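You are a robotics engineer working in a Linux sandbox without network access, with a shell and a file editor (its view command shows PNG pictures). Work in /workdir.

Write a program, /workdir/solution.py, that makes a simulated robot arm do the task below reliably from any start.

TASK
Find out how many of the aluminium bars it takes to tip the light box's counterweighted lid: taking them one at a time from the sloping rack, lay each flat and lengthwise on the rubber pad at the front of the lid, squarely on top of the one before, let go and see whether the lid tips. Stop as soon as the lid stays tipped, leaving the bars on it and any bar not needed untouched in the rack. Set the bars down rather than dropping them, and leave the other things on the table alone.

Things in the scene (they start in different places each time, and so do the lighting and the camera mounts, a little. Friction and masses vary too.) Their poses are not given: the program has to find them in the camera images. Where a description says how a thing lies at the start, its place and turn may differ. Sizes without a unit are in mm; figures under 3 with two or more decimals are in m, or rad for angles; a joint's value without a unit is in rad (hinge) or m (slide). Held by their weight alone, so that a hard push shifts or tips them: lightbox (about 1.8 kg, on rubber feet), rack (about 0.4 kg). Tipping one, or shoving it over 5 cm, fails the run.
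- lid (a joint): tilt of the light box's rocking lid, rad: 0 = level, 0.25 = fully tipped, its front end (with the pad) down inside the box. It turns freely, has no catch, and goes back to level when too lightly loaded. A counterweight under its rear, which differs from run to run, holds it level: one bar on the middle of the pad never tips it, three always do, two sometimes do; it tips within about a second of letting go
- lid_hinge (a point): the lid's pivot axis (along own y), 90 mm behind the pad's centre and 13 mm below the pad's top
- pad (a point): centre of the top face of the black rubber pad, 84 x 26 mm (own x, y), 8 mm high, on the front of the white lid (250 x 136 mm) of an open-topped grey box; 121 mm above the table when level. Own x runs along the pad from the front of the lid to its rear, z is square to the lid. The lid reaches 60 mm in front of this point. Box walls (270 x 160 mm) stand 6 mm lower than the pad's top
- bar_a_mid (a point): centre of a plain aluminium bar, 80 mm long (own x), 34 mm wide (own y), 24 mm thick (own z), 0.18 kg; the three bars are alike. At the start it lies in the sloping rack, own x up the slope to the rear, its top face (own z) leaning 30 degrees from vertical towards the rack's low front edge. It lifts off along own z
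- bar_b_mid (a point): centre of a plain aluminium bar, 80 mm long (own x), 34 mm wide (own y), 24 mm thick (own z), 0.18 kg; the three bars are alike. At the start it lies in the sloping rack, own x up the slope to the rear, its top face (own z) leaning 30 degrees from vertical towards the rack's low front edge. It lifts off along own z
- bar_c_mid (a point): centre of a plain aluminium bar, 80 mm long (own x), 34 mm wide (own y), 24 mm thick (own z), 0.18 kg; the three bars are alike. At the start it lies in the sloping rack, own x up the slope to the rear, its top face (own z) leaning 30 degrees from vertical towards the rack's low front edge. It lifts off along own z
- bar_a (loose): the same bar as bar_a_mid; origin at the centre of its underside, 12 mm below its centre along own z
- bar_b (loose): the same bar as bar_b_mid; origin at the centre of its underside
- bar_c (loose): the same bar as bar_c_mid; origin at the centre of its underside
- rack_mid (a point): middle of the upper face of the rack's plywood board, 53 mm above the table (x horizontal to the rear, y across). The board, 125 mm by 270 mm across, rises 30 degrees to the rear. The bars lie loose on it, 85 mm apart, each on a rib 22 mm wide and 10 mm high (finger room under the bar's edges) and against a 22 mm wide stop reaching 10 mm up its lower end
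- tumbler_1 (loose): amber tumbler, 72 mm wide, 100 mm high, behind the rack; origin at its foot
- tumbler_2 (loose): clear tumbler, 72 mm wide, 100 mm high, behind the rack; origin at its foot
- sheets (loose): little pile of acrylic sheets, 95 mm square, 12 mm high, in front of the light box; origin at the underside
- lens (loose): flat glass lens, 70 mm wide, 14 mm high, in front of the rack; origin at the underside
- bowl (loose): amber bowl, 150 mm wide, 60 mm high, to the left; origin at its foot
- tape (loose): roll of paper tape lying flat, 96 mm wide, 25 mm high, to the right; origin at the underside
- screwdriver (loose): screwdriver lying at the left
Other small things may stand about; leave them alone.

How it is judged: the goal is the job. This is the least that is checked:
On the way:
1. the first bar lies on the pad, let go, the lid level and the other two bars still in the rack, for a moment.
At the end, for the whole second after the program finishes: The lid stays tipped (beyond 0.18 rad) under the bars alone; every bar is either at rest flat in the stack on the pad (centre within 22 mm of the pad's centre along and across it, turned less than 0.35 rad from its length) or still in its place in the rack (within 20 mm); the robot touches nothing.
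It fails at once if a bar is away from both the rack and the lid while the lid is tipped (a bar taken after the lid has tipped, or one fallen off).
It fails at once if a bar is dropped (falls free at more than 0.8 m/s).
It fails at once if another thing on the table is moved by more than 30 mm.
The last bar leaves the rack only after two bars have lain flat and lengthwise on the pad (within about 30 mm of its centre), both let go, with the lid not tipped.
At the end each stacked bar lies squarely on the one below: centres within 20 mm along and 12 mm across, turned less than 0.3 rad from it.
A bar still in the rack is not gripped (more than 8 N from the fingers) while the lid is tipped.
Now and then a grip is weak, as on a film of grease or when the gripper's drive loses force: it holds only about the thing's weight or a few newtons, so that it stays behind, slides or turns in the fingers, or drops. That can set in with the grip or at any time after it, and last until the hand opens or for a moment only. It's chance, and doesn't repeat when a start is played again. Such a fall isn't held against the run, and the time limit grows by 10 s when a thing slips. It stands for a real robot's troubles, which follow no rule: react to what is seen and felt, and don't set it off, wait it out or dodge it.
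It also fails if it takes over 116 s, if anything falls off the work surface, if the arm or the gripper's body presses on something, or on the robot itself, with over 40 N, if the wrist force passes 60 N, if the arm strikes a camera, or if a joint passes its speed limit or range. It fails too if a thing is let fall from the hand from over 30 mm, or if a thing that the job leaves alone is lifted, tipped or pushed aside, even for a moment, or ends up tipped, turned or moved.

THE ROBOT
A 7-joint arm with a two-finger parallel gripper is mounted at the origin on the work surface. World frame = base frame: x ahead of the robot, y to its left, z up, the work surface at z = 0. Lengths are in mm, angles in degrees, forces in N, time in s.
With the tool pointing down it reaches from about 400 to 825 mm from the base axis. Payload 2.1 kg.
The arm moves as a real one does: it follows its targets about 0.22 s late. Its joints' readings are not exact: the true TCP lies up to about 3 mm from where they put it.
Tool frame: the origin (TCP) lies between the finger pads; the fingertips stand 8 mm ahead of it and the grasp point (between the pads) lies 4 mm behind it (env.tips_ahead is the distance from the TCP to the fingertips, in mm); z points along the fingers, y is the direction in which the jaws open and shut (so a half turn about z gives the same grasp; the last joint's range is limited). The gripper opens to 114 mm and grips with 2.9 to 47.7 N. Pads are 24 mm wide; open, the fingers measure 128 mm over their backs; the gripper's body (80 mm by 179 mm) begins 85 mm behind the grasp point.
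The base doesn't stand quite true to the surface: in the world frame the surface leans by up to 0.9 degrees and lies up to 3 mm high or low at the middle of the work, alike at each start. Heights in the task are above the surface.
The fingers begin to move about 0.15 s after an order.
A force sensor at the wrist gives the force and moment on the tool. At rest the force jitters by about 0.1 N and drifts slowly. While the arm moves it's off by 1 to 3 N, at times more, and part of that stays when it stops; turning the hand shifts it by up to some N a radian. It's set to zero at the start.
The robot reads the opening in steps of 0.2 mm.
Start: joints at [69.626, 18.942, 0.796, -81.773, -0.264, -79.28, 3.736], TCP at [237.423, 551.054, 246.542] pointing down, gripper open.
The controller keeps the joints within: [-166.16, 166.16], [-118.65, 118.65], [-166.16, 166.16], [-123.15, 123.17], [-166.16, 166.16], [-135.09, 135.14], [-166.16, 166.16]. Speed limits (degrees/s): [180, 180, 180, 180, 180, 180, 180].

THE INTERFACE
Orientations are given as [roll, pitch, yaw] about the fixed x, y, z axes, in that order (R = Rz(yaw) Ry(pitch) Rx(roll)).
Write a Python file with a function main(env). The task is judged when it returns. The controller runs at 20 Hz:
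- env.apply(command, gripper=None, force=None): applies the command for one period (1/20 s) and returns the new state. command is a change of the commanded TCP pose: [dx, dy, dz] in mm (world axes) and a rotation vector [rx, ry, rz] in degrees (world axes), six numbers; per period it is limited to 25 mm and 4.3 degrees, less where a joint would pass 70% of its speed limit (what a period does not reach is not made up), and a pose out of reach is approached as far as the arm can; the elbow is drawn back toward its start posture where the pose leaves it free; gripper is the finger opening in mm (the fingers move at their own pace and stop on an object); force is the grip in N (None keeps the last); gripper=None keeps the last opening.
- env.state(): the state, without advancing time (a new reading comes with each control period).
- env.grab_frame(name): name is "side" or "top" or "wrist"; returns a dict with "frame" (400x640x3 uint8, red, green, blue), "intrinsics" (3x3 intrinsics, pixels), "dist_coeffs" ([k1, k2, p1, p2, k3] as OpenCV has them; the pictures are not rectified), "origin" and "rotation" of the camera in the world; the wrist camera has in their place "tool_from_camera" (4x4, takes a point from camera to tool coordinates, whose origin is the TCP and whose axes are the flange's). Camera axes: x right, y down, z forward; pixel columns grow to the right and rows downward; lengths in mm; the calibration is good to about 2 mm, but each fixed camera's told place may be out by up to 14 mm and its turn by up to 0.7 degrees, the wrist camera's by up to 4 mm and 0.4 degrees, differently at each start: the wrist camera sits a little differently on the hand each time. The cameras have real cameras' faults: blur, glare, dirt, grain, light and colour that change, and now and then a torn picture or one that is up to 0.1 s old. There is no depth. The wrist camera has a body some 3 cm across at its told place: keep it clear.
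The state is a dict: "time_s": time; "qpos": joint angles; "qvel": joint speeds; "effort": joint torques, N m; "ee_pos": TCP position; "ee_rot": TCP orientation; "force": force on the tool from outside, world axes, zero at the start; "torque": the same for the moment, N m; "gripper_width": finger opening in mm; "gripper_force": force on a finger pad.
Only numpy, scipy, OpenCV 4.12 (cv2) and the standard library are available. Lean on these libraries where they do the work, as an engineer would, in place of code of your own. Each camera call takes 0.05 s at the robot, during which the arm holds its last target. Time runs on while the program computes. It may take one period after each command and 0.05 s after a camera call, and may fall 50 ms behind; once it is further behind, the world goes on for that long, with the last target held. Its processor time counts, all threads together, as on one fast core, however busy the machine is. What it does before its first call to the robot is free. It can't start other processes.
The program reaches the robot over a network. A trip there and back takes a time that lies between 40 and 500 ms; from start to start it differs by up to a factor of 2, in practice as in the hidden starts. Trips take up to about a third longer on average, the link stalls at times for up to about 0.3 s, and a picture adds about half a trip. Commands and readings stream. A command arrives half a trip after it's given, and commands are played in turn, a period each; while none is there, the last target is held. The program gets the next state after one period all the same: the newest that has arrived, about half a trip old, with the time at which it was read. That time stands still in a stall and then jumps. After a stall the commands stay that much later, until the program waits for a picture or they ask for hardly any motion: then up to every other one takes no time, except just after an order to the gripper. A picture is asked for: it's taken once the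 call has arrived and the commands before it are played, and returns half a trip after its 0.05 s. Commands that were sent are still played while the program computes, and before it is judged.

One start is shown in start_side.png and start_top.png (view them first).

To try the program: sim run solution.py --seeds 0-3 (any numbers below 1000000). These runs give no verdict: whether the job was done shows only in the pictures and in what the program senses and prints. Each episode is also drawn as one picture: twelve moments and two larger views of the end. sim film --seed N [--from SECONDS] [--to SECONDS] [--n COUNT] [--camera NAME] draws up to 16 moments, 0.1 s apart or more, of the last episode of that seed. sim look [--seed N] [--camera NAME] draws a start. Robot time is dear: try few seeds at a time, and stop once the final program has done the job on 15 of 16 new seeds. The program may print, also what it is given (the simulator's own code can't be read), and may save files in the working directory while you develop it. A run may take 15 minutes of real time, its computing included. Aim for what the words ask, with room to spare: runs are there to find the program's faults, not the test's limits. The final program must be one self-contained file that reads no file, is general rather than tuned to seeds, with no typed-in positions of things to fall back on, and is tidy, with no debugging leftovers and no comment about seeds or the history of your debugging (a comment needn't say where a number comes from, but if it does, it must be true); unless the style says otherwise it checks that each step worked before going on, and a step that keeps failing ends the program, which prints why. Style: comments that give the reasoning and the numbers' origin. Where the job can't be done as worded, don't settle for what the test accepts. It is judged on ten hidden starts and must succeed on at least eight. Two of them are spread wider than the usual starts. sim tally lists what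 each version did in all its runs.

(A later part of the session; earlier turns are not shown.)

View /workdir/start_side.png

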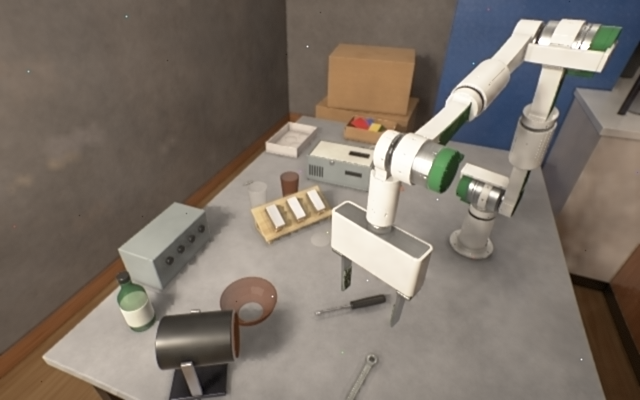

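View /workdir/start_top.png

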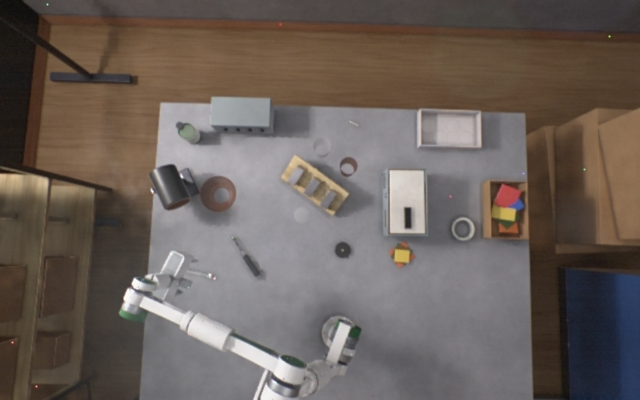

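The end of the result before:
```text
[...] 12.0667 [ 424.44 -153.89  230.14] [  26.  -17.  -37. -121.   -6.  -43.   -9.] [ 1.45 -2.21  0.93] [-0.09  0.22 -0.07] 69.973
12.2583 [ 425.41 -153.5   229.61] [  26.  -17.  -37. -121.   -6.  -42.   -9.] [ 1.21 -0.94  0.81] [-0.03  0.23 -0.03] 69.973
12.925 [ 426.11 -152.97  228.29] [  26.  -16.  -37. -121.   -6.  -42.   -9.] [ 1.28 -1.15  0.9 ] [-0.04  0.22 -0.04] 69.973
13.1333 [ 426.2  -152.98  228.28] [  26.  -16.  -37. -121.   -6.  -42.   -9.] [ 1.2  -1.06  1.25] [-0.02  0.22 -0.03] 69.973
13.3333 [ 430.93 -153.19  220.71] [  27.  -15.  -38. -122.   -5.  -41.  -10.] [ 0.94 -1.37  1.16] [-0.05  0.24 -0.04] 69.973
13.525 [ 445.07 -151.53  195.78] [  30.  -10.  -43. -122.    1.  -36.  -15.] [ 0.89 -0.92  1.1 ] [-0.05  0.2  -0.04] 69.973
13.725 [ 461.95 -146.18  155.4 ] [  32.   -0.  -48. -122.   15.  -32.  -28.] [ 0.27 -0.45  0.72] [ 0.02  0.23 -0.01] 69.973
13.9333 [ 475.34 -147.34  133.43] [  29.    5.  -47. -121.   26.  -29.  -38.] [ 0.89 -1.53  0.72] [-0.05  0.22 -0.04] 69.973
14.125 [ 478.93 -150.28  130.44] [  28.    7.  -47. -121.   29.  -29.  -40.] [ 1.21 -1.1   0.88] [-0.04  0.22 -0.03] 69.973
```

```bash
cd /workdir/dev; cat > vis.py <<'E'
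import numpy as np
import cv2
from scipy.spatial.transform import Rotation

cv2.setNumThreads(1)   # all threads count towards the program's time, so more gain nothing
inv = np.linalg.inv
norm = np.linalg.norm


# ---------------------------------------------------------------- geometry (mm, degrees)

def pose(p=(0, 0, 0), rpy=(0, 0, 0)):
    T = np.eye(4)
    T[:3, :3] = Rotation.from_euler("xyz", rpy, degrees=True).as_matrix()
    T[:3, 3] = p
    return T


def shift(x=0.0, y=0.0, z=0.0):
    T = np.eye(4)
    T[:3, 3] = x, y, z
    return T


def pitched(angle):
    return pose(rpy=(0, angle, 0))


def moved(T, points):
    return np.asarray(points, float) @ T[:3, :3].T + T[:3, 3]


def turn_between(A, B):
    """Rotation vector, in world axes, that turns pose A into pose B."""
    return Rotation.from_matrix(B[:3, :3] @ A[:3, :3].T).as_rotvec(degrees=True)


def coords(T):
    return T[:3, 3], Rotation.from_matrix(T[:3, :3]).as_euler("xyz", degrees=True)


# Sizes from the task description.
BAR = np.array([40.0, 17.0, 12.0])     # half sizes
PAD_HEIGHT = 121.0
HINGE = shift(90, 0, -13)              # in the pad's frame
FULL_TILT = np.degrees(0.25)
RACK_HEIGHT, RACK_SLOPE = 53.0, 30.0
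# Bar centres on the board: 85 mm apart, 10 mm rib plus half a bar high. Their place along the
# slope is not in the description; it was measured in wrist pictures.
SLOTS = [shift(-8, y, 22) for y in (-85, 0, 85)]
DOWN = pose(rpy=(180, 0, 0))           # tool pointing down, wrist camera on the +x side


def lid_at(pad, tilt):
    """The pad's pose with the lid tipped by `tilt`, given its pose when level."""
    return pad @ HINGE @ pitched(-tilt) @ inv(HINGE)


# ---------------------------------------------------------------- pictures

class View:
    """A picture with its camera pose; for the wrist camera also the hand's pose and opening."""

    def __init__(self, shot, tool=None, opening=None):
        self.K = np.asarray(shot["intrinsics"], float)
        self.dist = np.asarray(shot["dist_coeffs"], float)
        self.tool = tool
        self.fingers = []
        if tool is None:
            self.T = pose(shot["origin"], shot["rotation"])
        else:
            self.T = tool @ np.asarray(shot["tool_from_camera"], float)
            # Blocks a little larger than the fingers, to leave out what those hide.
            self.fingers = [(tool @ shift(0, side * (opening / 2 + 4), -45), np.array([16, 8, 56]))
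                            for side in (-1, 1)]
        # Channels: brightness, yellowness, redness. Colour differences are doubled because they
        # are small, yet are all that tells a bright bar from bright plywood.
        mix = np.float32([[1 / 3, 1 / 3, 1 / 3], [1, 1, -2], [1, -1, 0]]) * np.float32([[1], [.6], [.6]])
        self.image = cv2.transform(shot["frame"].astype(np.float32), mix)
        self.smooth = cv2.GaussianBlur(self.image, (0, 0), 0.7)
        # What counts as a clear edge scales with the exposure.
        self.clear_edge = 1.0 + 0.015 * float(self.image[..., 0].mean())

    def project(self, points):
        """Pixels of world points (OpenCV's lens model, written out as it is needed in bulk)."""
        c = moved(inv(self.T), points)
        xy = np.clip(c[..., :2] / np.maximum(c[..., 2:], 1.0), -1.2, 1.2)
        x, y = xy[..., 0], xy[..., 1]
        k1, k2, p1, p2, k3 = self.dist
        r2 = x * x + y * y
        gain = 1 + r2 * (k1 + r2 * (k2 + r2 * k3))
        u = x * gain + 2 * p1 * x * y + p2 * (r2 + 2 * x * x)
        v = y * gain + p1 * (r2 + 2 * y * y) + 2 * p2 * x * y
        return np.stack([u, v], -1) * self.K[[0, 1], [0, 1]] + self.K[:2, 2]

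    def sees(self, points, blocks=()):
        """Which points are in the picture and not behind a finger or a (pose, half sizes) block."""
        uv = self.project(points)
        h, w = self.image.shape[:2]
        seen = (uv[..., 0] > 3) & (uv[..., 0] < w - 4) & (uv[..., 1] > 3) & (uv[..., 1] < h - 4)
        for T, half in [*self.fingers, *blocks]:
            eye = moved(inv(T), self.T[:3, 3])
            ray = moved(inv(T), points) - eye + 1e-9
            a, b = (-half - eye) / ray, (half - eye) / ray
            enter, leave = np.minimum(a, b).max(-1), np.maximum(a, b).min(-1)
            seen &= ~((enter < leave) & (enter < 1) & (leave > 0))
        return seen


def sample(image, uv):
    uv = uv.astype(np.float32)
    return cv2.remap(image, uv[..., 0], uv[..., 1], cv2.INTER_LINEAR,
                     borderMode=cv2.BORDER_REPLICATE)


# ---------------------------------------------------------------- exact poses: fitting edges
# A model is an array with one row per short piece of edge:
# start (3), end (3), outward normal of each of the two faces that meet there (3 + 3), and cue.
# Pieces run anticlockwise round their first face; the cue says how that face looks.
ANY, BRIGHT, DARK, YELLOW, GREY = range(5)
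PIECE = 12.0    # long enough to average out grain, short enough to be hidden one by one


def edge(a, b, face, other, cue):
    cuts = np.linspace(a, b, max(2, round(norm(np.subtract(b, a)) / PIECE)) + 1)
    return [[*p, *q, *face, *other, cue] for p, q in zip(cuts, cuts[1:])]


def outline(x0, x1, half_width, z, cue):
    """Edges of a level rectangle that faces up."""
    c = [(x0, -half_width, z), (x1, -half_width, z), (x1, half_width, z), (x0, half_width, z)]
    up = (0, 0, 1)
    return np.array([e for i in range(4) for e in edge(c[i], c[(i + 1) % 4], up, up, cue)])


def block_edges(half):
    rows = []
    for k in range(3):
        along, u, v = np.roll(np.eye(3), -k, axis=0)
        for su in (-1, 1):
            for sv in (-1, 1):
                mid = (su * u + sv * v) * half
                rows += edge(mid - along * half, mid + along * half, su * u, sv * v, ANY)
    return np.array(rows)


def placed(T, model):
    R = T[:3, :3].T
    return np.column_stack([moved(T, model[:, :3]), moved(T, model[:, 3:6]),
                            model[:, 6:9] @ R, model[:, 9:12] @ R, model[:, 12]])


BAR_EDGES = block_edges(BAR)
LID_EDGES = np.vstack([outline(-60, 190, 68, -8, BRIGHT), outline(-42, 42, 13, 0, DARK)])
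BOARD_EDGES = outline(-62.5, 62.5, 135, 0, YELLOW)
# The bars' sides mirror the plywood, so in the rack only their top faces look grey.
RACKED_BAR_EDGES = outline(-BAR[0], BAR[0], BAR[1], BAR[2], GREY)


def edge_evidence(view, model, T, blocks, reach):
    """Look up to `reach` pixels to both sides of each visible piece of the model at pose T.

    Returns the offsets (pixels) and strengths (0..1) of the best edges near each piece, and
    how the piece moves across itself per mm and degree of a change in T.
    """
    world = placed(T, model)
    mid = (world[:, :3] + world[:, 3:6]) / 2
    to_eye = view.T[:3, 3] - mid
    to_eye /= norm(to_eye, axis=1, keepdims=True)
    first, second = (np.sum(world[:, k:k + 3] * to_eye, 1) for k in (6, 9))
    # A face seen nearly edge-on has no far edge that could be told from its near one.
    keep = (np.maximum(first, second) > 0.12) & view.sees(mid, blocks)
    if keep.sum() < 4:
        return np.zeros((0, 4)), np.zeros((0, 4)), np.zeros((0, 6))
    world, mid = world[keep], mid[keep]
    a, b = view.project(world[:, :3]), view.project(world[:, 3:6])
    out = (b - a)[:, ::-1] * [-1, 1]
    out /= norm(out, axis=1, keepdims=True) + 1e-9

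    steps = np.arange(-reach - 2, reach + 3)
    spots = a[:, None] + np.linspace(0.1, 0.9, 9)[:, None] * (b - a)[:, None]
    uv = spots[:, :, None] + steps[:, None] * out[:, None, None]
    profile = sample(view.smooth, uv.reshape(len(a), -1, 2)).reshape(len(a), 9, -1, 3).mean(1)
    slope = (profile[:, 2:] - profile[:, :-2]) / 2
    light, yellow = slope[..., 0], slope[..., 1]
    response = np.choose(world[:, 12:].astype(int), [
        norm(slope, axis=2), -light, light, -yellow, yellow]).clip(0)

    left, centre, right = response[:, :-2], response[:, 1:-1], response[:, 2:]
    peaks = np.where((centre > left) & (centre >= right), centre, 0)
    offset = steps[2:-2] + 0.5 * (right - left) / np.maximum(2 * centre - left - right, 1e-6)
    best = np.argsort(-peaks, axis=1)[:, :4]
    peaks, offset = np.take_along_axis(peaks, best, 1), np.take_along_axis(offset, best, 1)
    strength = peaks ** 2 / (peaks ** 2 + view.clear_edge ** 2)
    # Among the edges near one piece the sharpest is the likeliest to be the true one.
    strength *= 0.6 + 0.4 * peaks / (peaks[:, :1] + 1e-6)

    arm = mid - T[:3, 3]
    axes = T[:3, :3].T
    nudges = [np.broadcast_to(e, arm.shape) for e in axes] + [np.radians(np.cross(e, arm)) for e in axes]
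    flow = view.project(mid + 0.1 * np.array(nudges)) - view.project(mid)
    return np.where(peaks > 0, offset, 1e3), strength, (flow * out).sum(2).T / 0.1


def fit(views, model, guess, spread, blocks=(), reach=14, starts=60):
    """Move a model from `guess` onto the edges in the views. Returns (pose, support 0..1).

    `spread` is how far off the guess may be along and about its own axes. Shadows and nearby
    edges make false minima, so many starts drawn from that spread are each pulled onto their
    nearest edges, and the one that the most edges agree with is kept and then polished.
    """
    rng = np.random.default_rng(0)
    spread = np.maximum(np.asarray(spread, float), 1e-3)
    total, T, support = np.zeros(6), guess, 0.0
    for pixels, count, widths in ((reach, starts, (4, 3, 2, 1.5, 1.2, 1.2)),
                                  (5, starts // 4 + 1, (1.5, 1.2, 1, 1)), (3, 1, (1, 1, 1))):
        found = [edge_evidence(v, model, T, blocks, pixels) for v in views]
        offset, strength, J = (np.concatenate(part) for part in zip(*found))
        if len(J) < 6:
            return T, 0.0
        J = J * spread
        step = rng.normal(size=(count, 6)) * pixels / reach
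        step[0] = 0
        for width in widths:
            miss = offset - (step @ J.T)[..., None]
            agree = strength * np.exp(-0.5 * (miss / width) ** 2)
            pick = agree.argmax(2)[..., None]
            agree, miss = (np.take_along_axis(v, pick, 2)[..., 0] for v in (agree, miss))
            weight = agree / width ** 2
            normal = (J.T * weight[:, None]) @ J + np.eye(6)
            pull = (weight * miss) @ J - (total + step)
            step += np.linalg.solve(normal, pull[..., None])[..., 0]
        winner = np.argmax(agree.sum(1) - 0.15 * ((total + step) ** 2).sum(1))
        total += step[winner]
        support = float(agree[winner].mean())
        T = guess @ pose(*np.split(total * spread, 2))
    return T, support
E
cat > draw.py <<'E'
from vis import *
np.set_printoptions(precision=1,suppress=True,linewidth=170)
def draw(img,view,model,T,blocks=(),col=(0,0,255),k=2):
    w=placed(T,model); mid=(w[:,:3]+w[:,3:6])/2; e=view.T[:3,3]-mid; e/=norm(e,axis=1,keepdims=True)
    ok=view.sees(mid,blocks)&(np.maximum((w[:,6:9]*e).sum(1),(w[:,9:12]*e).sum(1))>.12)
    for r in w[ok]:
        a,b=view.project(np.array([r[:3]*.8+r[3:6]*.2,r[:3]*.2+r[3:6]*.8]))
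        cv2.line(img,tuple((((a+.5)*k-.5)*16).astype(int)),tuple((((b+.5)*k-.5)*16).astype(int)),col,1,cv2.LINE_AA,4)
def big(f,k=2): return cv2.resize(f['frame'][...,::-1],None,fx=k,fy=k,interpolation=cv2.INTER_CUBIC)
E
cat > t2.py <<'E'
from draw import *
import pickle,glob,time
out=[]
for fn in sorted(glob.glob('a_*.pkl')):
    d=pickle.load(open(fn,'rb'));print(fn)
    for tag,f,tool,s in d['views']:
        v=View(f,tool,s['gripper_width']);im=big(f);t=time.time()
        if tag[0]=='b':
            T,q=fit([v],LID_EDGES,d['B'],(10,10,4,.7,.7,3),reach=30,starts=150);print(tag,*coords(T),round(q,2),round(time.time()-t,3));draw(im,v,LID_EDGES,T)
        else:
            T,q=fit([v],BOARD_EDGES,d['R'],(10,10,4,.7,.7,3),reach=30,starts=150);print(tag,*coords(T),round(q,2));draw(im,v,BOARD_EDGES,T)
            for S in SLOTS:
                B,q=fit([v],RACKED_BAR_EDGES,T@S,(6,3,3,.1,.1,2));print('    ',*coords(inv(T)@B),round(q,2));draw(im,v,RACKED_BAR_EDGES,B)
        if tag in('box70','rack90'):out.append(im)
cv2.imwrite('../m.png',np.vstack([np.hstack(out[i:i+2]) for i in (0,2,4)]))
E
python3 t2.py
```

View /workdir/m.png

```text
a_522_280.pkl
box160 [519.2 279.8 125.1] [  0.4   0.7 -13.6] 0.95 0.042
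box70 [519.  280.6 123.3] [  0.5   1.  -13.5] 0.94 0.023
box70c [519.2 280.7 124. ] [  0.6   0.9 -13.5] 0.95 0.025
rack200 [ 515.6 -151.8   56.9] [ -0.1 -28.9   0.6] 0.62
     [ -1.3 -82.1  21.2] [-0.   0.   0.1] 0.87
     [-1.1 -4.  19.9] [ 0.  -0.   0.2] 0.8
     [-1.3 87.3 20. ] [-0.  -0.   0.2] 0.65
rack90 [ 516.3 -153.1   55.4] [  0.2 -28.8   0.6] 0.73
     [ -1.8 -82.   20.9] [-0.  -0.  -0.2] 0.87
     [-1.7 -3.4 19.6] [-0. -0.  0.] 0.72
     [-2.5 89.1 17.7] [-0.  -0.   0.3] 0.82
a_546_272.pkl
box160 [534.1 265.9 122.6] [  0.1   0.7 -11.7] 0.97 0.021
box70 [533.4 267.6 120.9] [ -0.    0.5 -11.6] 0.96 0.021
box70c [534.  267.5 121.9] [  0.1   0.7 -11.6] 0.95 0.02
rack200 [ 584.  -225.7   52.9] [  0.2 -29.4 -13.5] 0.89
     [ -1.4 -84.   20.6] [0.  0.  0.4] 0.81
     [-1.6  1.9 19.8] [-0.  -0.   0.5] 0.82
     [-1.7 89.6 18.9] [-0.  -0.   0.4] 0.69
rack90 [ 584.  -225.5   52.1] [  0.3 -29.2 -13.5] 0.85
     [ -1.9 -84.3  19.9] [ 0.  0. -0.] 0.79
     [-2.1  2.1 18.5] [-0.  -0.   0.2] 0.69
     [-2.5 90.7 16.8] [-0.  -0.   0.4] 0.79
a_586_-160.pkl
box160 [ 594.8 -179.8  121.8] [-0.   0.5 13.2] 0.99 0.019
box70 [ 594.7 -169.1  124.9] [ 0.4 -0.2 13.1] 0.41 0.02
box70c [ 594.7 -169.1  125.6] [ 0.4 -0.2 13.2] 0.33 0.02
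rack200 [612.3 236.   54.1] [ -0.5 -29.3  -4.1] 0.84
     [ -1.  -83.8  19.9] [ 0.   0.  -0.1] 0.62
     [-1.4  1.8 21.2] [-0.   0.   0.1] 0.77
     [-2.2 82.  19. ] [-0.  -0.  -0.1] 0.73
rack90 [612.9 234.8  53.8] [ -0.3 -29.3  -4.2] 0.84
     [ -2.  -84.8  17.9] [ 0.   0.  -0.2] 0.66
     [-1.4  1.8 20.2] [ 0.  -0.   0.2] 0.78
     [-2.3 82.3 18.6] [-0.  -0.   0.2] 0.82
```

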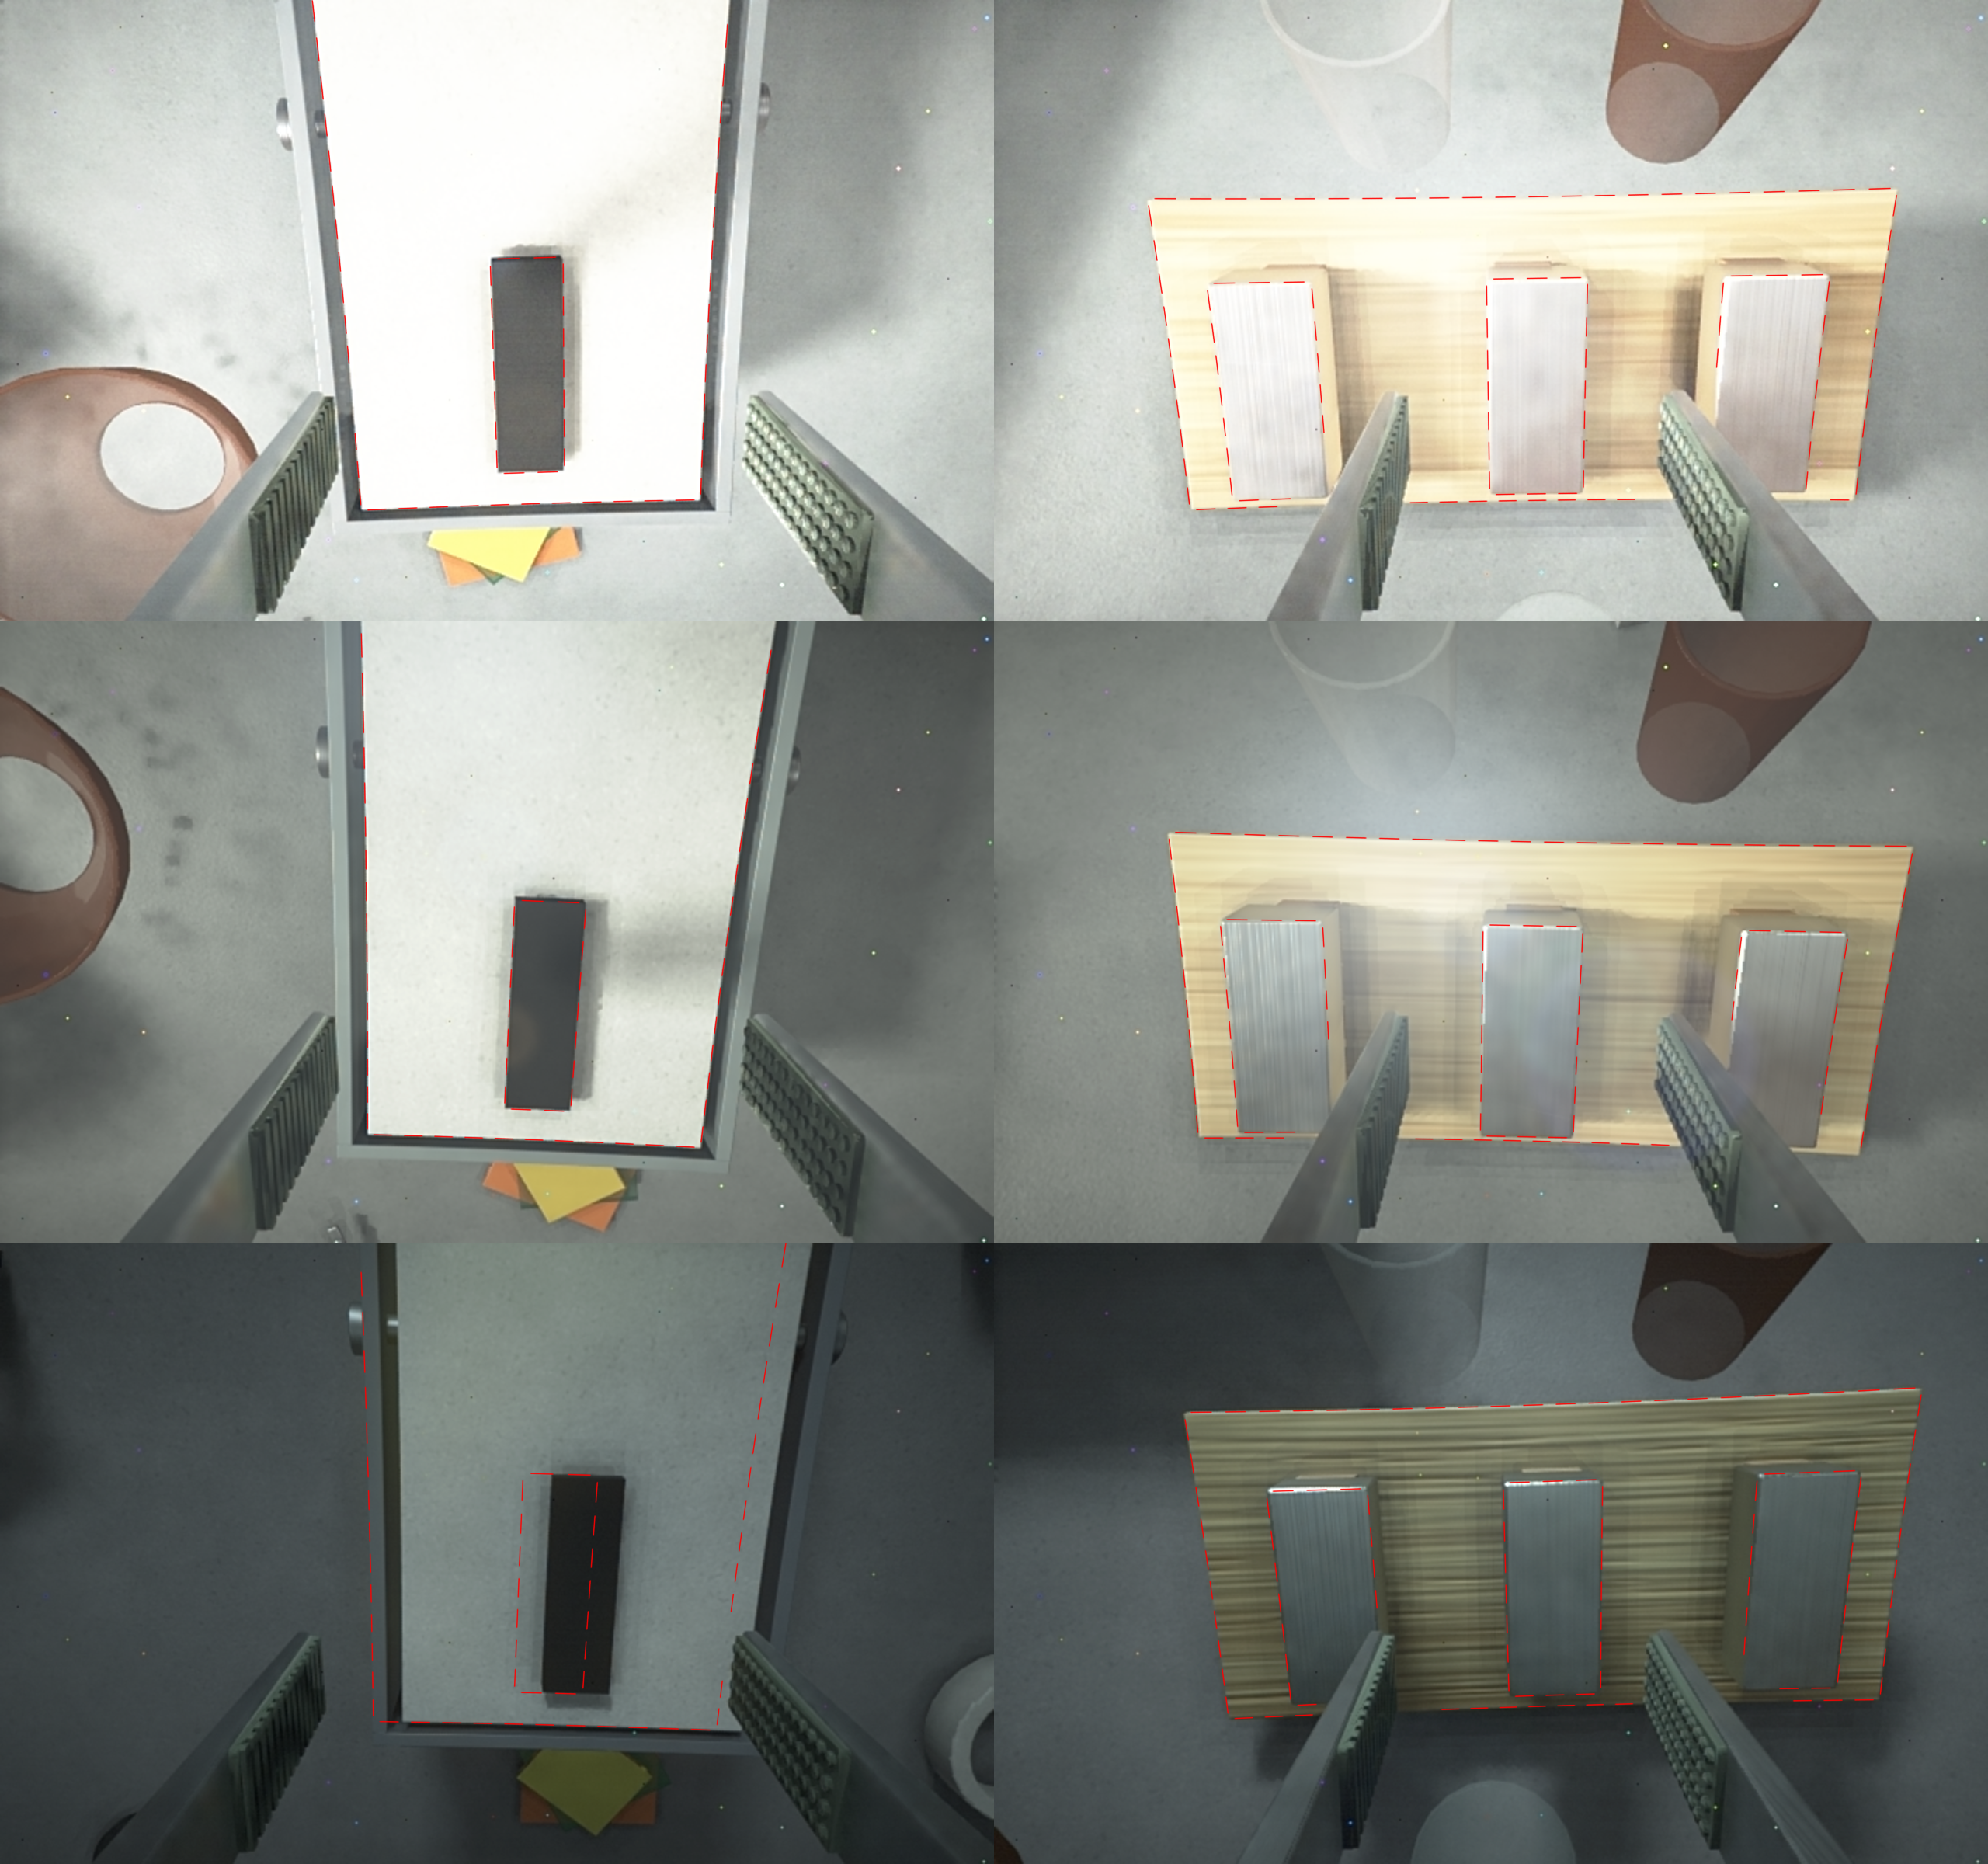

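```bash
cd /workdir/dev; sed -i 's/shift(-8, y, 22)/shift(-1.5, y, 22)/' vis.py
cat > find.py <<'E'


# ---------------------------------------------------------------- rough poses: template search

CELL = 4.0      # mm per cell of a plan view, about one pixel of the top camera


def box_template(x, y):
    """The dark pad on the front half of the white lid; returns (bright, cells that count)."""
    return (abs(x) > 42) | (abs(y) > 13), (x > -56) & (x < 120) & (abs(y) < 62)


def rack_template(x, y):
    """Yellow board, foreshortened by its slope, with three grey bars and grey table round it."""
    board = (abs(x) < 54) & (abs(y) < 135)
    bars = (abs(x + 12) < 36) & (abs((y + 42.5) % 85 - 42.5) < 17) & (abs(y) < 110)
    return board & ~bars, (abs(x) < 74) & (abs(y) < 155)


def match(view, channel, height, template, centre, span, yaws, count):
    """The `count` best (score, x, y, yaw) of a template within `span` of `centre`.

    The picture is redrawn as a plan at the thing's height, so the template has one size, and
    the score is a normalised correlation, so exposure and glare matter little.
    """
    half = 44       # cells: the rack template's half diagonal
    xs, ys = (c + np.arange(-s - half * CELL, s + half * CELL, CELL) for c, s in zip(centre, span))
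    X, Y = np.meshgrid(xs, ys, indexing="ij")
    uv = view.project(np.stack([X, Y, np.full_like(X, height)], -1))
    plan = sample(view.smooth[..., channel].copy(), uv)
    plan -= plan.mean()
    X, Y = (np.mgrid[-half:half + 1, -half:half + 1] * CELL)
    scores = []
    for yaw in np.radians(yaws):
        bright, mask = template(np.cos(yaw) * X + np.sin(yaw) * Y, np.cos(yaw) * Y - np.sin(yaw) * X)
        mask = mask.astype(np.float32)
        shape = cv2.GaussianBlur(bright.astype(np.float32), (0, 0), 0.8)
        shape = (shape - np.average(shape, weights=mask)) * mask
        product, mean, square = (cv2.matchTemplate(image, kernel, cv2.TM_CCORR) for image, kernel in (
            (plan, shape / norm(shape)), (plan, mask / mask.sum()), (plan * plan, mask / mask.sum())))
        # The added variance keeps featureless areas from scoring on their grain.
        scores.append(product / np.sqrt(mask.sum() * (np.maximum(square - mean ** 2, 0) + 4)))
    scores, found = np.array(scores), []
    for _ in range(count):
        k, i, j = np.unravel_index(scores.argmax(), scores.shape)
        found.append((scores[k, i, j], xs[i + half], ys[j + half], yaws[k]))
        scores[:, max(i - 25, 0):i + 25, max(j - 25, 0):j + 25] = -1
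    return found


def box_candidates(view, centre, span, yaws, count=1):
    return [(score, pose((x, y, PAD_HEIGHT), (0, 0, yaw))) for score, x, y, yaw
            in match(view, 0, PAD_HEIGHT, box_template, centre, span, yaws, count)]


def rack_candidates(view, centre, span, yaws, count=1):
    return [(score, pose((x, y, RACK_HEIGHT), (0, -RACK_SLOPE, yaw))) for score, x, y, yaw
            in match(view, 1, RACK_HEIGHT + 8, rack_template, centre, span, yaws, count)]
E
cat > main0.py <<'E'


PERIOD = 0.05
class Stop(Exception): pass
def heading(T): return np.degrees(np.arctan2(T[1,0],T[0,0]))
class Arm:
    def __init__(self, env):
        self.env = env
        self.state = env.state()
        self.target = self.tool
    @property
    def tool(self): return pose(self.state["ee_pos"], self.state["ee_rot"])
    @property
    def opening(self): return self.state["gripper_width"]
    def step(self, delta=(0,) * 6, **grip):
        self.state = self.env.apply(list(delta), **grip)
    def hold(self, seconds):
        for _ in range(round(seconds / PERIOD)): self.step()
    def move(self, goal, speed=350.0):
        delta = np.r_[goal[:3, 3] - self.target[:3, 3], turn_between(self.target, goal)]
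        d=norm(delta[:3])
        seconds = max(1.5 * d / speed, 1.5 * norm(delta[3:]) / 60, np.sqrt(6*d/700), 0.2)
        u = np.linspace(0, 1, int(seconds / PERIOD) + 2)
        for share in np.diff(u * u * (3 - 2 * u)): self.step(delta * share)
        self.target = goal
    def look(self, tag=''):
        self.hold(0.55)
        shot=self.env.grab_frame('wrist'); self.state=self.env.state()
        REC.append((tag,shot,self.tool,self.state))
        print(tag,self.state['time_s'],(self.tool-self.target)[:3,3],np.abs(self.state['qvel']).max().round(1),self.state['qpos'].round(),self.opening)
        return View(shot,self.tool,self.opening)
    def jaws(self,w,force=None):
        self.step(gripper=w,force=force); self.hold(0.7)
REC=[];LOG=[]
def grip_on(skew):
    # tool in bar frame
    s=np.radians(skew); tipz=-6+12*abs(np.sin(s))
    return shift(0,0,3)@pitched(skew)@shift(0,0,8-(3-tipz)/np.cos(s))@DOWN
def wrist_dist(T): return norm(moved(T,(0,0,-332))-(0,0,214))
def main(env):
    import pickle
    np.set_printoptions(precision=1,suppress=True,linewidth=170)
    ap=env.apply
    class E:
        state=env.state; grab_frame=env.grab_frame
        def apply(c,**k):
            s=ap(c,**k);LOG.append((s,c,k));return s
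    a=Arm(E)
    a.move(shift(z=50)@a.target)
    sh=env.grab_frame('top'); top=View(sh)
    area=((580,0),(220,450))
    pad=box_candidates(top,*area,range(-42,43,6))[0][1]; rack=rack_candidates(top,*area,range(-60,61,6))[0][1]
    a.hold(1); a.target=a.tool
    a.move(pad@shift(10,0,110)@pitched(15)@DOWN); v=a.look('box')
    sc,pad=box_candidates(v,pad[:2,3],(40,40),heading(pad)+np.arange(-9,10,3))[0]
    pad,q=fit([v],LID_EDGES,pad,(4,4,4,.7,.7,2));print(sc,q,*coords(pad))
    a.move(pose(rack[:3,3]+(0,0,170),(0,0,heading(rack)))@DOWN); v=a.look('rack')
    sc,rack=rack_candidates(v,rack[:2,3],(40,40),heading(rack)+np.arange(-9,10,3))[0]
    rack,q=fit([v],BOARD_EDGES,rack,(5,5,4,.7,.7,2),reach=20);print(sc,q,*coords(rack))
    slots=sorted(SLOTS,key=lambda S:norm((rack@S-pad)[:2,3]))
    info=dict(pad=pad,rack=rack,top=sh,bars=[],held=[])
    for k,S in enumerate(slots):
        bar,q=fit([v if k==0 else rv],RACKED_BAR_EDGES,rack@S,(2,3,.5,.1,.1,1))
        if k==0: rv=v
        for skew in range(12,31,3):
            G=grip_on(skew)
            if min(wrist_dist(bar@shift(z=h)@G) for h in (0,50))>475: break
        a.step(gripper=70)
        a.move(shift(z=max(0,a.target[2,3]-bar[2,3]-60))@bar@shift(z=50)@G)
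        a.move(bar@shift(z=50)@G); v=a.look('pre')
        rack,q=fit([v],BOARD_EDGES,rack,(2,2,2,.3,.3,.5),blocks=[(rack@s,BAR) for s in slots[k:]],reach=8);print(q,*coords(rack))
        bar,q=fit([v],RACKED_BAR_EDGES,rack@S,(2,3,.5,.1,.1,1));print(skew,q,*coords(inv(rack)@bar))
        a.move(bar@G,80); a.hold(.3); a.jaws(0,40); v=a.look('grip')
        held=inv(G); info['bars'].append(bar);info['held'].append(held)
        def hf(v):
            T,q=fit([v],BAR_EDGES,v.tool@held,(3,3,3,.3,3,.5));print('  held',q,*coords(G@inv(v.tool)@T));return inv(v.tool)@T
        hf(v)
        a.move(bar@shift(z=40)@G,100); v=a.look('lift'); hf(v)
        if a.opening<25: print('LOST'); break
        goal=pad@shift(z=12+24*k); hover=goal@shift(z=35)@G
        up=a.target.copy(); up[2,3]=hover[2,3]; a.move(up); a.move(hover); v=a.look('hover'); h=hf(v)
        if a.opening<25: print('LOST'); break
        bl=[(pad@shift(z=12+24*j),BAR) for j in range(k)]+[(v.tool@h,BAR)]
        p2,q=fit([v],LID_EDGES,pad,(2,2,2,.3,.3,.5),blocks=bl,reach=8);print(q,*coords(inv(pad)@p2))
        T=goal@G; T[:3,3]+=goal[:3,3]-(T@h)[:3,3]; T[2,3]-=1
        a.move(T,40); v=a.look('down'); hf(v)
        for t in (0,): 
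            p2,q=fit([v],LID_EDGES,pad,(2,2,2,.3,2,.5),blocks=bl[:-1]+[(goal,BAR)],reach=8);print(q,*coords(inv(pad)@p2))
        a.jaws(70); a.move(shift(z=50)@T); a.hold(.5); v=a.look('insp')
        r=[]
        for t in np.linspace(0,FULL_TILT,5):
            L=lid_at(pad,t); r.append(fit([v],LID_EDGES,L,(1,1,1,.3,1,.3),blocks=[(L@shift(z=12+24*j),BAR) for j in range(k+1)],reach=8,starts=10)[1])
        print(np.array(r)*100); L=lid_at(pad,FULL_TILT*np.argmax(r)/4)
        T,q=fit([v],BAR_EDGES,L@shift(z=12+24*k),(4,3,2,.3,.5,2));print('  placed',q,*coords(inv(L)@T))
        if np.argmax(r)>2: break
    pickle.dump(dict(info=info,views=REC,log=LOG),open(f'/workdir/dev/b_{pad[0,3]:.0f}_{pad[1,3]:.0f}.pkl','wb'))
E
cat vis.py find.py main0.py > p2.py; cd ..; sim run dev/p2.py --seeds 3-4
```

```text
seed 3: ran (58.91 s, 0.17 s of it while the program computed)
  peaks (forces smoothed over 0.04 s; joint_speed as a share of its limit): {'wrist_N': 3.35, 'joint_speed': 0.24}
  printed:
    box 6.2167 [ 1.5 -0.   0.1] 4.6 [ -3.  29. -15. -74.   3. -93. -17.] 113.55999999999999
    0.89350843 0.9423485498735482 [ 530.2 -160.3  124.5] [0.4 0.3 2.5]
    rack 9.0083 [-0.6 -0.6 -0.5] 1.0 [ 29.  11.   1. -95.  -0. -74.  18.] 113.55999999999999
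    0.77598536 0.7176270967543441 [475.4 241.5  58. ] [  0.1 -27.6  14.6]
    pre 11.6417 [0.  0.1 0.1] 0.3 [  28.    6.   -5. -116.   -1.  -49.    9.] 69.973
    0.8863971317145978 [473.5 240.7  57.1] [  0.2 -27.7  14.6]
    18 0.6168153801094776 [ -3.8 -85.9  22. ] [ 0.  -0.  -0.1]
    grip 14.5 [-0.2 -0.7 -0.3] 0.1 [  28.   12.   -6. -116.    0.  -43.    8.] 33.734
      held 0.8460000238709265 [-0.1  0.9 -1. ] [ 0.  -2.6  0.1]
    lift 15.9667 [-0.   0.1 -0.1] 0.1 [  29.    7.   -6. -116.   -1.  -48.    8.] 33.734
      held 0.9001877732549955 [ 0.4  1.1 -0.5] [ 0.  -2.9  0.2]
    hover 19.2 [ 0.9  0.2 -0.8] 2.6 [ -5.  30.  -8. -79.  -0. -89. -16.] 33.734
      held 0.9005523827472918 [ 0.4  1.  -1. ] [ 0.  -2.2  0.2]
    0.9257862148680885 [-0.2  0.1 -1.8] [0.1 0.2 0. ]
    down 21.3833 [-0.   0.  -1.1] 1.2 [ -8.  30.  -4. -82.  -2. -86. -14.] 33.734
      held 0.7592377412639989 [ 0.3  1.1 -1.1] [ 0.  -2.   0.3]
    0.9665017440431598 [-0.6  0.3 -2.2] [-0.1  0.3  0. ]
    insp 24.1417 [ 0.5 -0.1  0.4] 0.6 [-10.  28.  -1. -79.  -3. -91. -13.] 69.973
    [92.7 49.9 15.5 17.7 14.1]
      placed 0.7570906227387049 [-0.3  0.6  7.9] [-0.  -0.3 -0.1]
    pre 27.6333 [-1.1 -0.9 -1. ] 2.7 [  32.    4.    4. -118.   -6.  -46.   24.] 69.973
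    0.7866276210610829 [473.  241.   56.5] [  0.3 -28.1  14.6]
    15 0.6088909299329643 [-3.3  0.6 22. ] [ 0.  -0.  -0.2]
    grip 30.4667 [0.1 0.2 0. ] 1.2 [  37.   11.   -3. -118.   -6.  -39.   23.] 33.901
      held 0.8236138972041513 [ 1.7  0.9 -1.3] [ 0.  -2.2  0. ]
    lift 31.9 [-0.  -0.2 -0.1] 0.7 [  39.    6.   -4. -118.   -5.  -44.   24.] 33.901
      held 0.8834356823270791 [ 2.   0.9 -1. ] [ 0.  -2.4  0.1]
    hover 35.5083 [ 1.2  0.2 -1.1] 3.5 [ -4.  28. -11. -79.   1. -89. -17.] 33.901
      held 0.7343022240809781 [ 2.1  0.9 -1.4] [ 0.  -1.9  0.1]
    0.92548291285733 [-0.2  0.2 -1.6] [-0.   0.1  0. ]
    down 37.6833 [-0.   0.  -1.5] 1.5 [ -8.  27.  -5. -83.  -1. -85. -15.] 33.901
      held 0.8210041552944277 [ 2.   0.9 -1.4] [ 0.1 -1.1  0.1]
    0.9283153980582914 [-0.2  0.3 -1.5] [0.  0.4 0. ]
    insp 40.45 [ 0.6 -0.1  0.5] 0.7 [-10.  25.  -1. -79.  -3. -91. -14.] 69.973
    [92.7 55.4 21.4 18.8 15.8]
      placed 0.7215089225661984 [-0.6  0.8 31.4] [-0.  -0.2 -0.5]
    pre 44.3167 [-1.3 -1.4 -1.5] 3.2 [  41.    6.    6. -118.  -13.  -43.   40.] 69.973
    0.8923957393601858 [472.9 241.1  56.1] [  0.3 -28.1  14.6]
    12 0.6220479062264925 [-2.9 83.2 21.9] [ 0.  -0.  -0.1]
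    grip 47.1417 [ 0.1 -0.3  0.1] 1.4 [  47.   13.   -3. -117.  -12.  -37.   38.] 33.734
      held 0.7959232845390825 [-0.1  0.9 -2.1] [ 0.  -2.2  0. ]
    lift 48.625 [-0.  -0.2 -0. ] 0.9 [  50.    8.   -5. -117.  -11.  -42.   38.] 33.734
      held 0.8997401240336222 [ 0.   0.9 -1.9] [ 0.  -2.3  0. ]
    hover 52.55 [ 1.7  0.1 -0.6] 3.7 [ -2.  25. -14. -79.   2. -89. -18.] 33.734
      held 0.7457383115094179 [ 0.5  0.9 -1.8] [ 0.  -2.   0.1]
    0.92782424074633 [ 0.   0.2 -0.6] [-0.   0.1  0. ]
    down 54.6833 [-0.1 -0.1 -1.5] 1.9 [ -7.  25.  -7. -83.  -0. -84. -16.] 33.734
      held 0.7569877131491486 [ 0.3  0.9 -1.7] [ 0.  -1.7  0.1]
    0.9284368839177917 [-0.1  0.3 -1.4] [ 0.   0.3 -0. ]
    insp 57.4583 [ 0.8 -0.2  0.7] 0.8 [-10.  22.  -2. -79.  -2. -90. -14.] 69.973
    [11.3 11.  17.5 79.6 92.2]
      placed 0.7821629070519324 [-0.   0.2 58.3] [ 0.   0.  -0.1]
seed 4: ran (58.3 s, 0.23 s of it while the program computed)
  peaks (forces smoothed over 0.04 s; joint_speed as a share of its limit): {'wrist_N': 6.9, 'joint_speed': 0.22}
  printed:
    box 5.55 [0.9 0.9 0.1] 3.5 [ 21.  26. -11. -76.  11. -92.  21.] 113.55999999999999
    0.92685217 0.9392166967355777 [544.5 122.6 119.9] [  0.4   0.5 -11.6]
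    rack 8.0083 [-0.   0.3 -0. ] 2.1 [ -0.  16. -11. -89.   3. -75.   0.] 113.55999999999999
    0.7750859 0.6837208513279636 [ 553.3 -130.2   53.4] [  0.2 -27.3 -11.8]
    pre 10.8333 [-0.   0.   0.1] 0.1 [   9.    9.   -7. -114.   -3.  -42.   16.] 69.973
    0.8431422769395555 [ 553.4 -129.3   51.1] [  0.1 -27.4 -11.6]
    12 0.6597186659887225 [-3.8 88.7 22. ] [-0.  -0.   0.1]
    grip 13.8583 [-0.  -0.3  0. ] 0.5 [   8.   15.   -7. -114.   -3.  -36.   15.] 33.901
      held 0.8990516632411327 [-0.1  1.  -2.1] [-0.  -1.4  0.2]
    lift 15.4167 [-0.   1.  -0.1] 0.2 [   9.   11.   -7. -114.   -3.  -40.   16.] 33.901
      held 0.8865040090268609 [-0.4  1.  -2.4] [-0.  -1.3  0.2]
    hover 18.3333 [-0.   0.6  0. ] 0.3 [ 11.  24.   2. -85.   5. -82.  24.] 33.901
      held 0.7431971897223749 [-0.1  0.8 -2. ] [-0.  -2.7  0.3]
    0.930413045011163 [-0.4 -0.4 -1.4] [0.  0.1 0. ]
    down 20.5833 [-0.1 -0.   0. ] 0.1 [ 11.  26.   3. -87.   5. -78.  24.] 33.901
      held 0.7860336712572953 [-0.6  1.2 -3.1] [-0.  -1.7 -0.2]
    0.9562752625406936 [-0.3 -0.5 -1.4] [-0.   0.2  0. ]
    insp 23.5 [-0.1  0.  -0. ] 0.0 [ 11.  23.   3. -84.   5. -84.  24.] 69.973
    [91.8 51.9 24.7 18.  15.3]
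      placed 0.7505805470025484 [-0.1  0.6  7.6] [ 0.  -0.3 -0.5]
    pre 26.725 [0.  0.1 0.1] 0.1 [  -0.    9.   -9. -115.    1.  -41.    2.] 69.973
    0.7498865429561262 [ 552.3 -129.7   51.8] [  0.  -27.8 -11.6]
    12 0.7189705822377512 [-3.4  2.6 21.9] [ 0.  -0.   0.1]
    grip 29.7167 [-0.  -0.3  0. ] 0.0 [  -1.   15.   -8. -114.    3.  -35.    1.] 33.901
      held 0.8021236709649935 [ 0.1  1.1 -1.8] [ 0.  -1.4  0.3]
    lift 31.3 [-0.1 -0.  -0.1] 0.1 [  -0.   10.   -9. -115.    1.  -40.    2.] 33.901
      held 0.8895106476268376 [-0.7  1.  -2.7] [ 0.  -0.9  0.3]
    hover 34.65 [-0.   0.7 -0. ] 0.6 [ 10.  23.   4. -83.   4. -85.  25.] 33.901
      held 0.7500750844368225 [-0.   0.9 -1.8] [ 0.1 -2.5  0.4]
    0.928220535347853 [-0.6  0.2 -1.2] [0.  0.1 0.1]
    down 36.9 [-0.1  0.  -0. ] 0.1 [ 11.  24.   3. -86.   4. -81.  24.] 33.901
      held 0.7431492199135454 [-0.8  1.3 -3.2] [-0.  -1.3 -0.3]
    0.9313670012698273 [-0.2 -0.3 -1.3] [0.  0.3 0. ]
    insp 39.8333 [-0.   0.1 -0. ] 0.0 [ 11.  23.   3. -82.   4. -87.  25.] 69.973
    [92.3 57.  27.8 19.6 15.9]
      placed 0.7593664257906096 [-1.   0.6 31. ] [-0.  -0.4 -0.1]
    pre 43.45 [-0.   0.1  0.1] 0.2 [ -10.   10.  -10. -113.    6.  -42.  -12.] 69.973
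    0.8509643445689671 [ 551.3 -129.8   52. ] [ -0.1 -27.8 -11.5]
    12 0.6106164423097103 [ -3.4 -81.7  21.8] [ 0. -0.  0.]
    grip 46.4417 [-0.1 -0.5 -0.1] 1.9 [ -12.   16.   -8. -113.    7.  -36.  -13.] 33.901
      held 0.7743546418206727 [-0.8  1.  -3.1] [ 0.1 -1.   0.3]
    lift 48.0 [-0.1  0.  -0.1] 0.1 [ -11.   11.   -9. -113.    6.  -41.  -12.] 33.901
      held 0.8875429217591769 [-1.5  0.9 -3.7] [ 0.  -0.7  0.3]
    hover 51.6667 [ 0. -0.  0.] 0.9 [  8.  22.   7. -82.   3. -88.  26.] 33.901
      held 0.7886552330667489 [-1.2  0.8 -3.3] [ 0.1 -2.1  0.4]
    0.9283085244038182 [-0.6 -0.1 -1. ] [-0.   0.1 -0. ]
    down 53.8667 [-0.3 -0.  -0.2] 0.4 [ 10.  23.   5. -84.   4. -84.  25.] 33.901
      held 0.7159849445995792 [-1.4  1.2 -4. ] [ 0.  -1.3 -0.3]
    0.9287045531102395 [-0.2 -0.3 -1.2] [0.  0.3 0. ]
    insp 56.775 [-0.1  0.   0.1] 0.1 [ 10.  22.   4. -79.   4. -90.  25.] 69.973
    [12.4 13.3 15.7 77.6 91.3]
      placed 0.7803989665459773 [-2.6  0.1 56.8] [ 0.  -0.4  0.4]
seed 3 drawn, picture: /workdir/pics/film_6_3.png
seed 4 drawn, picture: /workdir/pics/film_6_4.png
2 run
```

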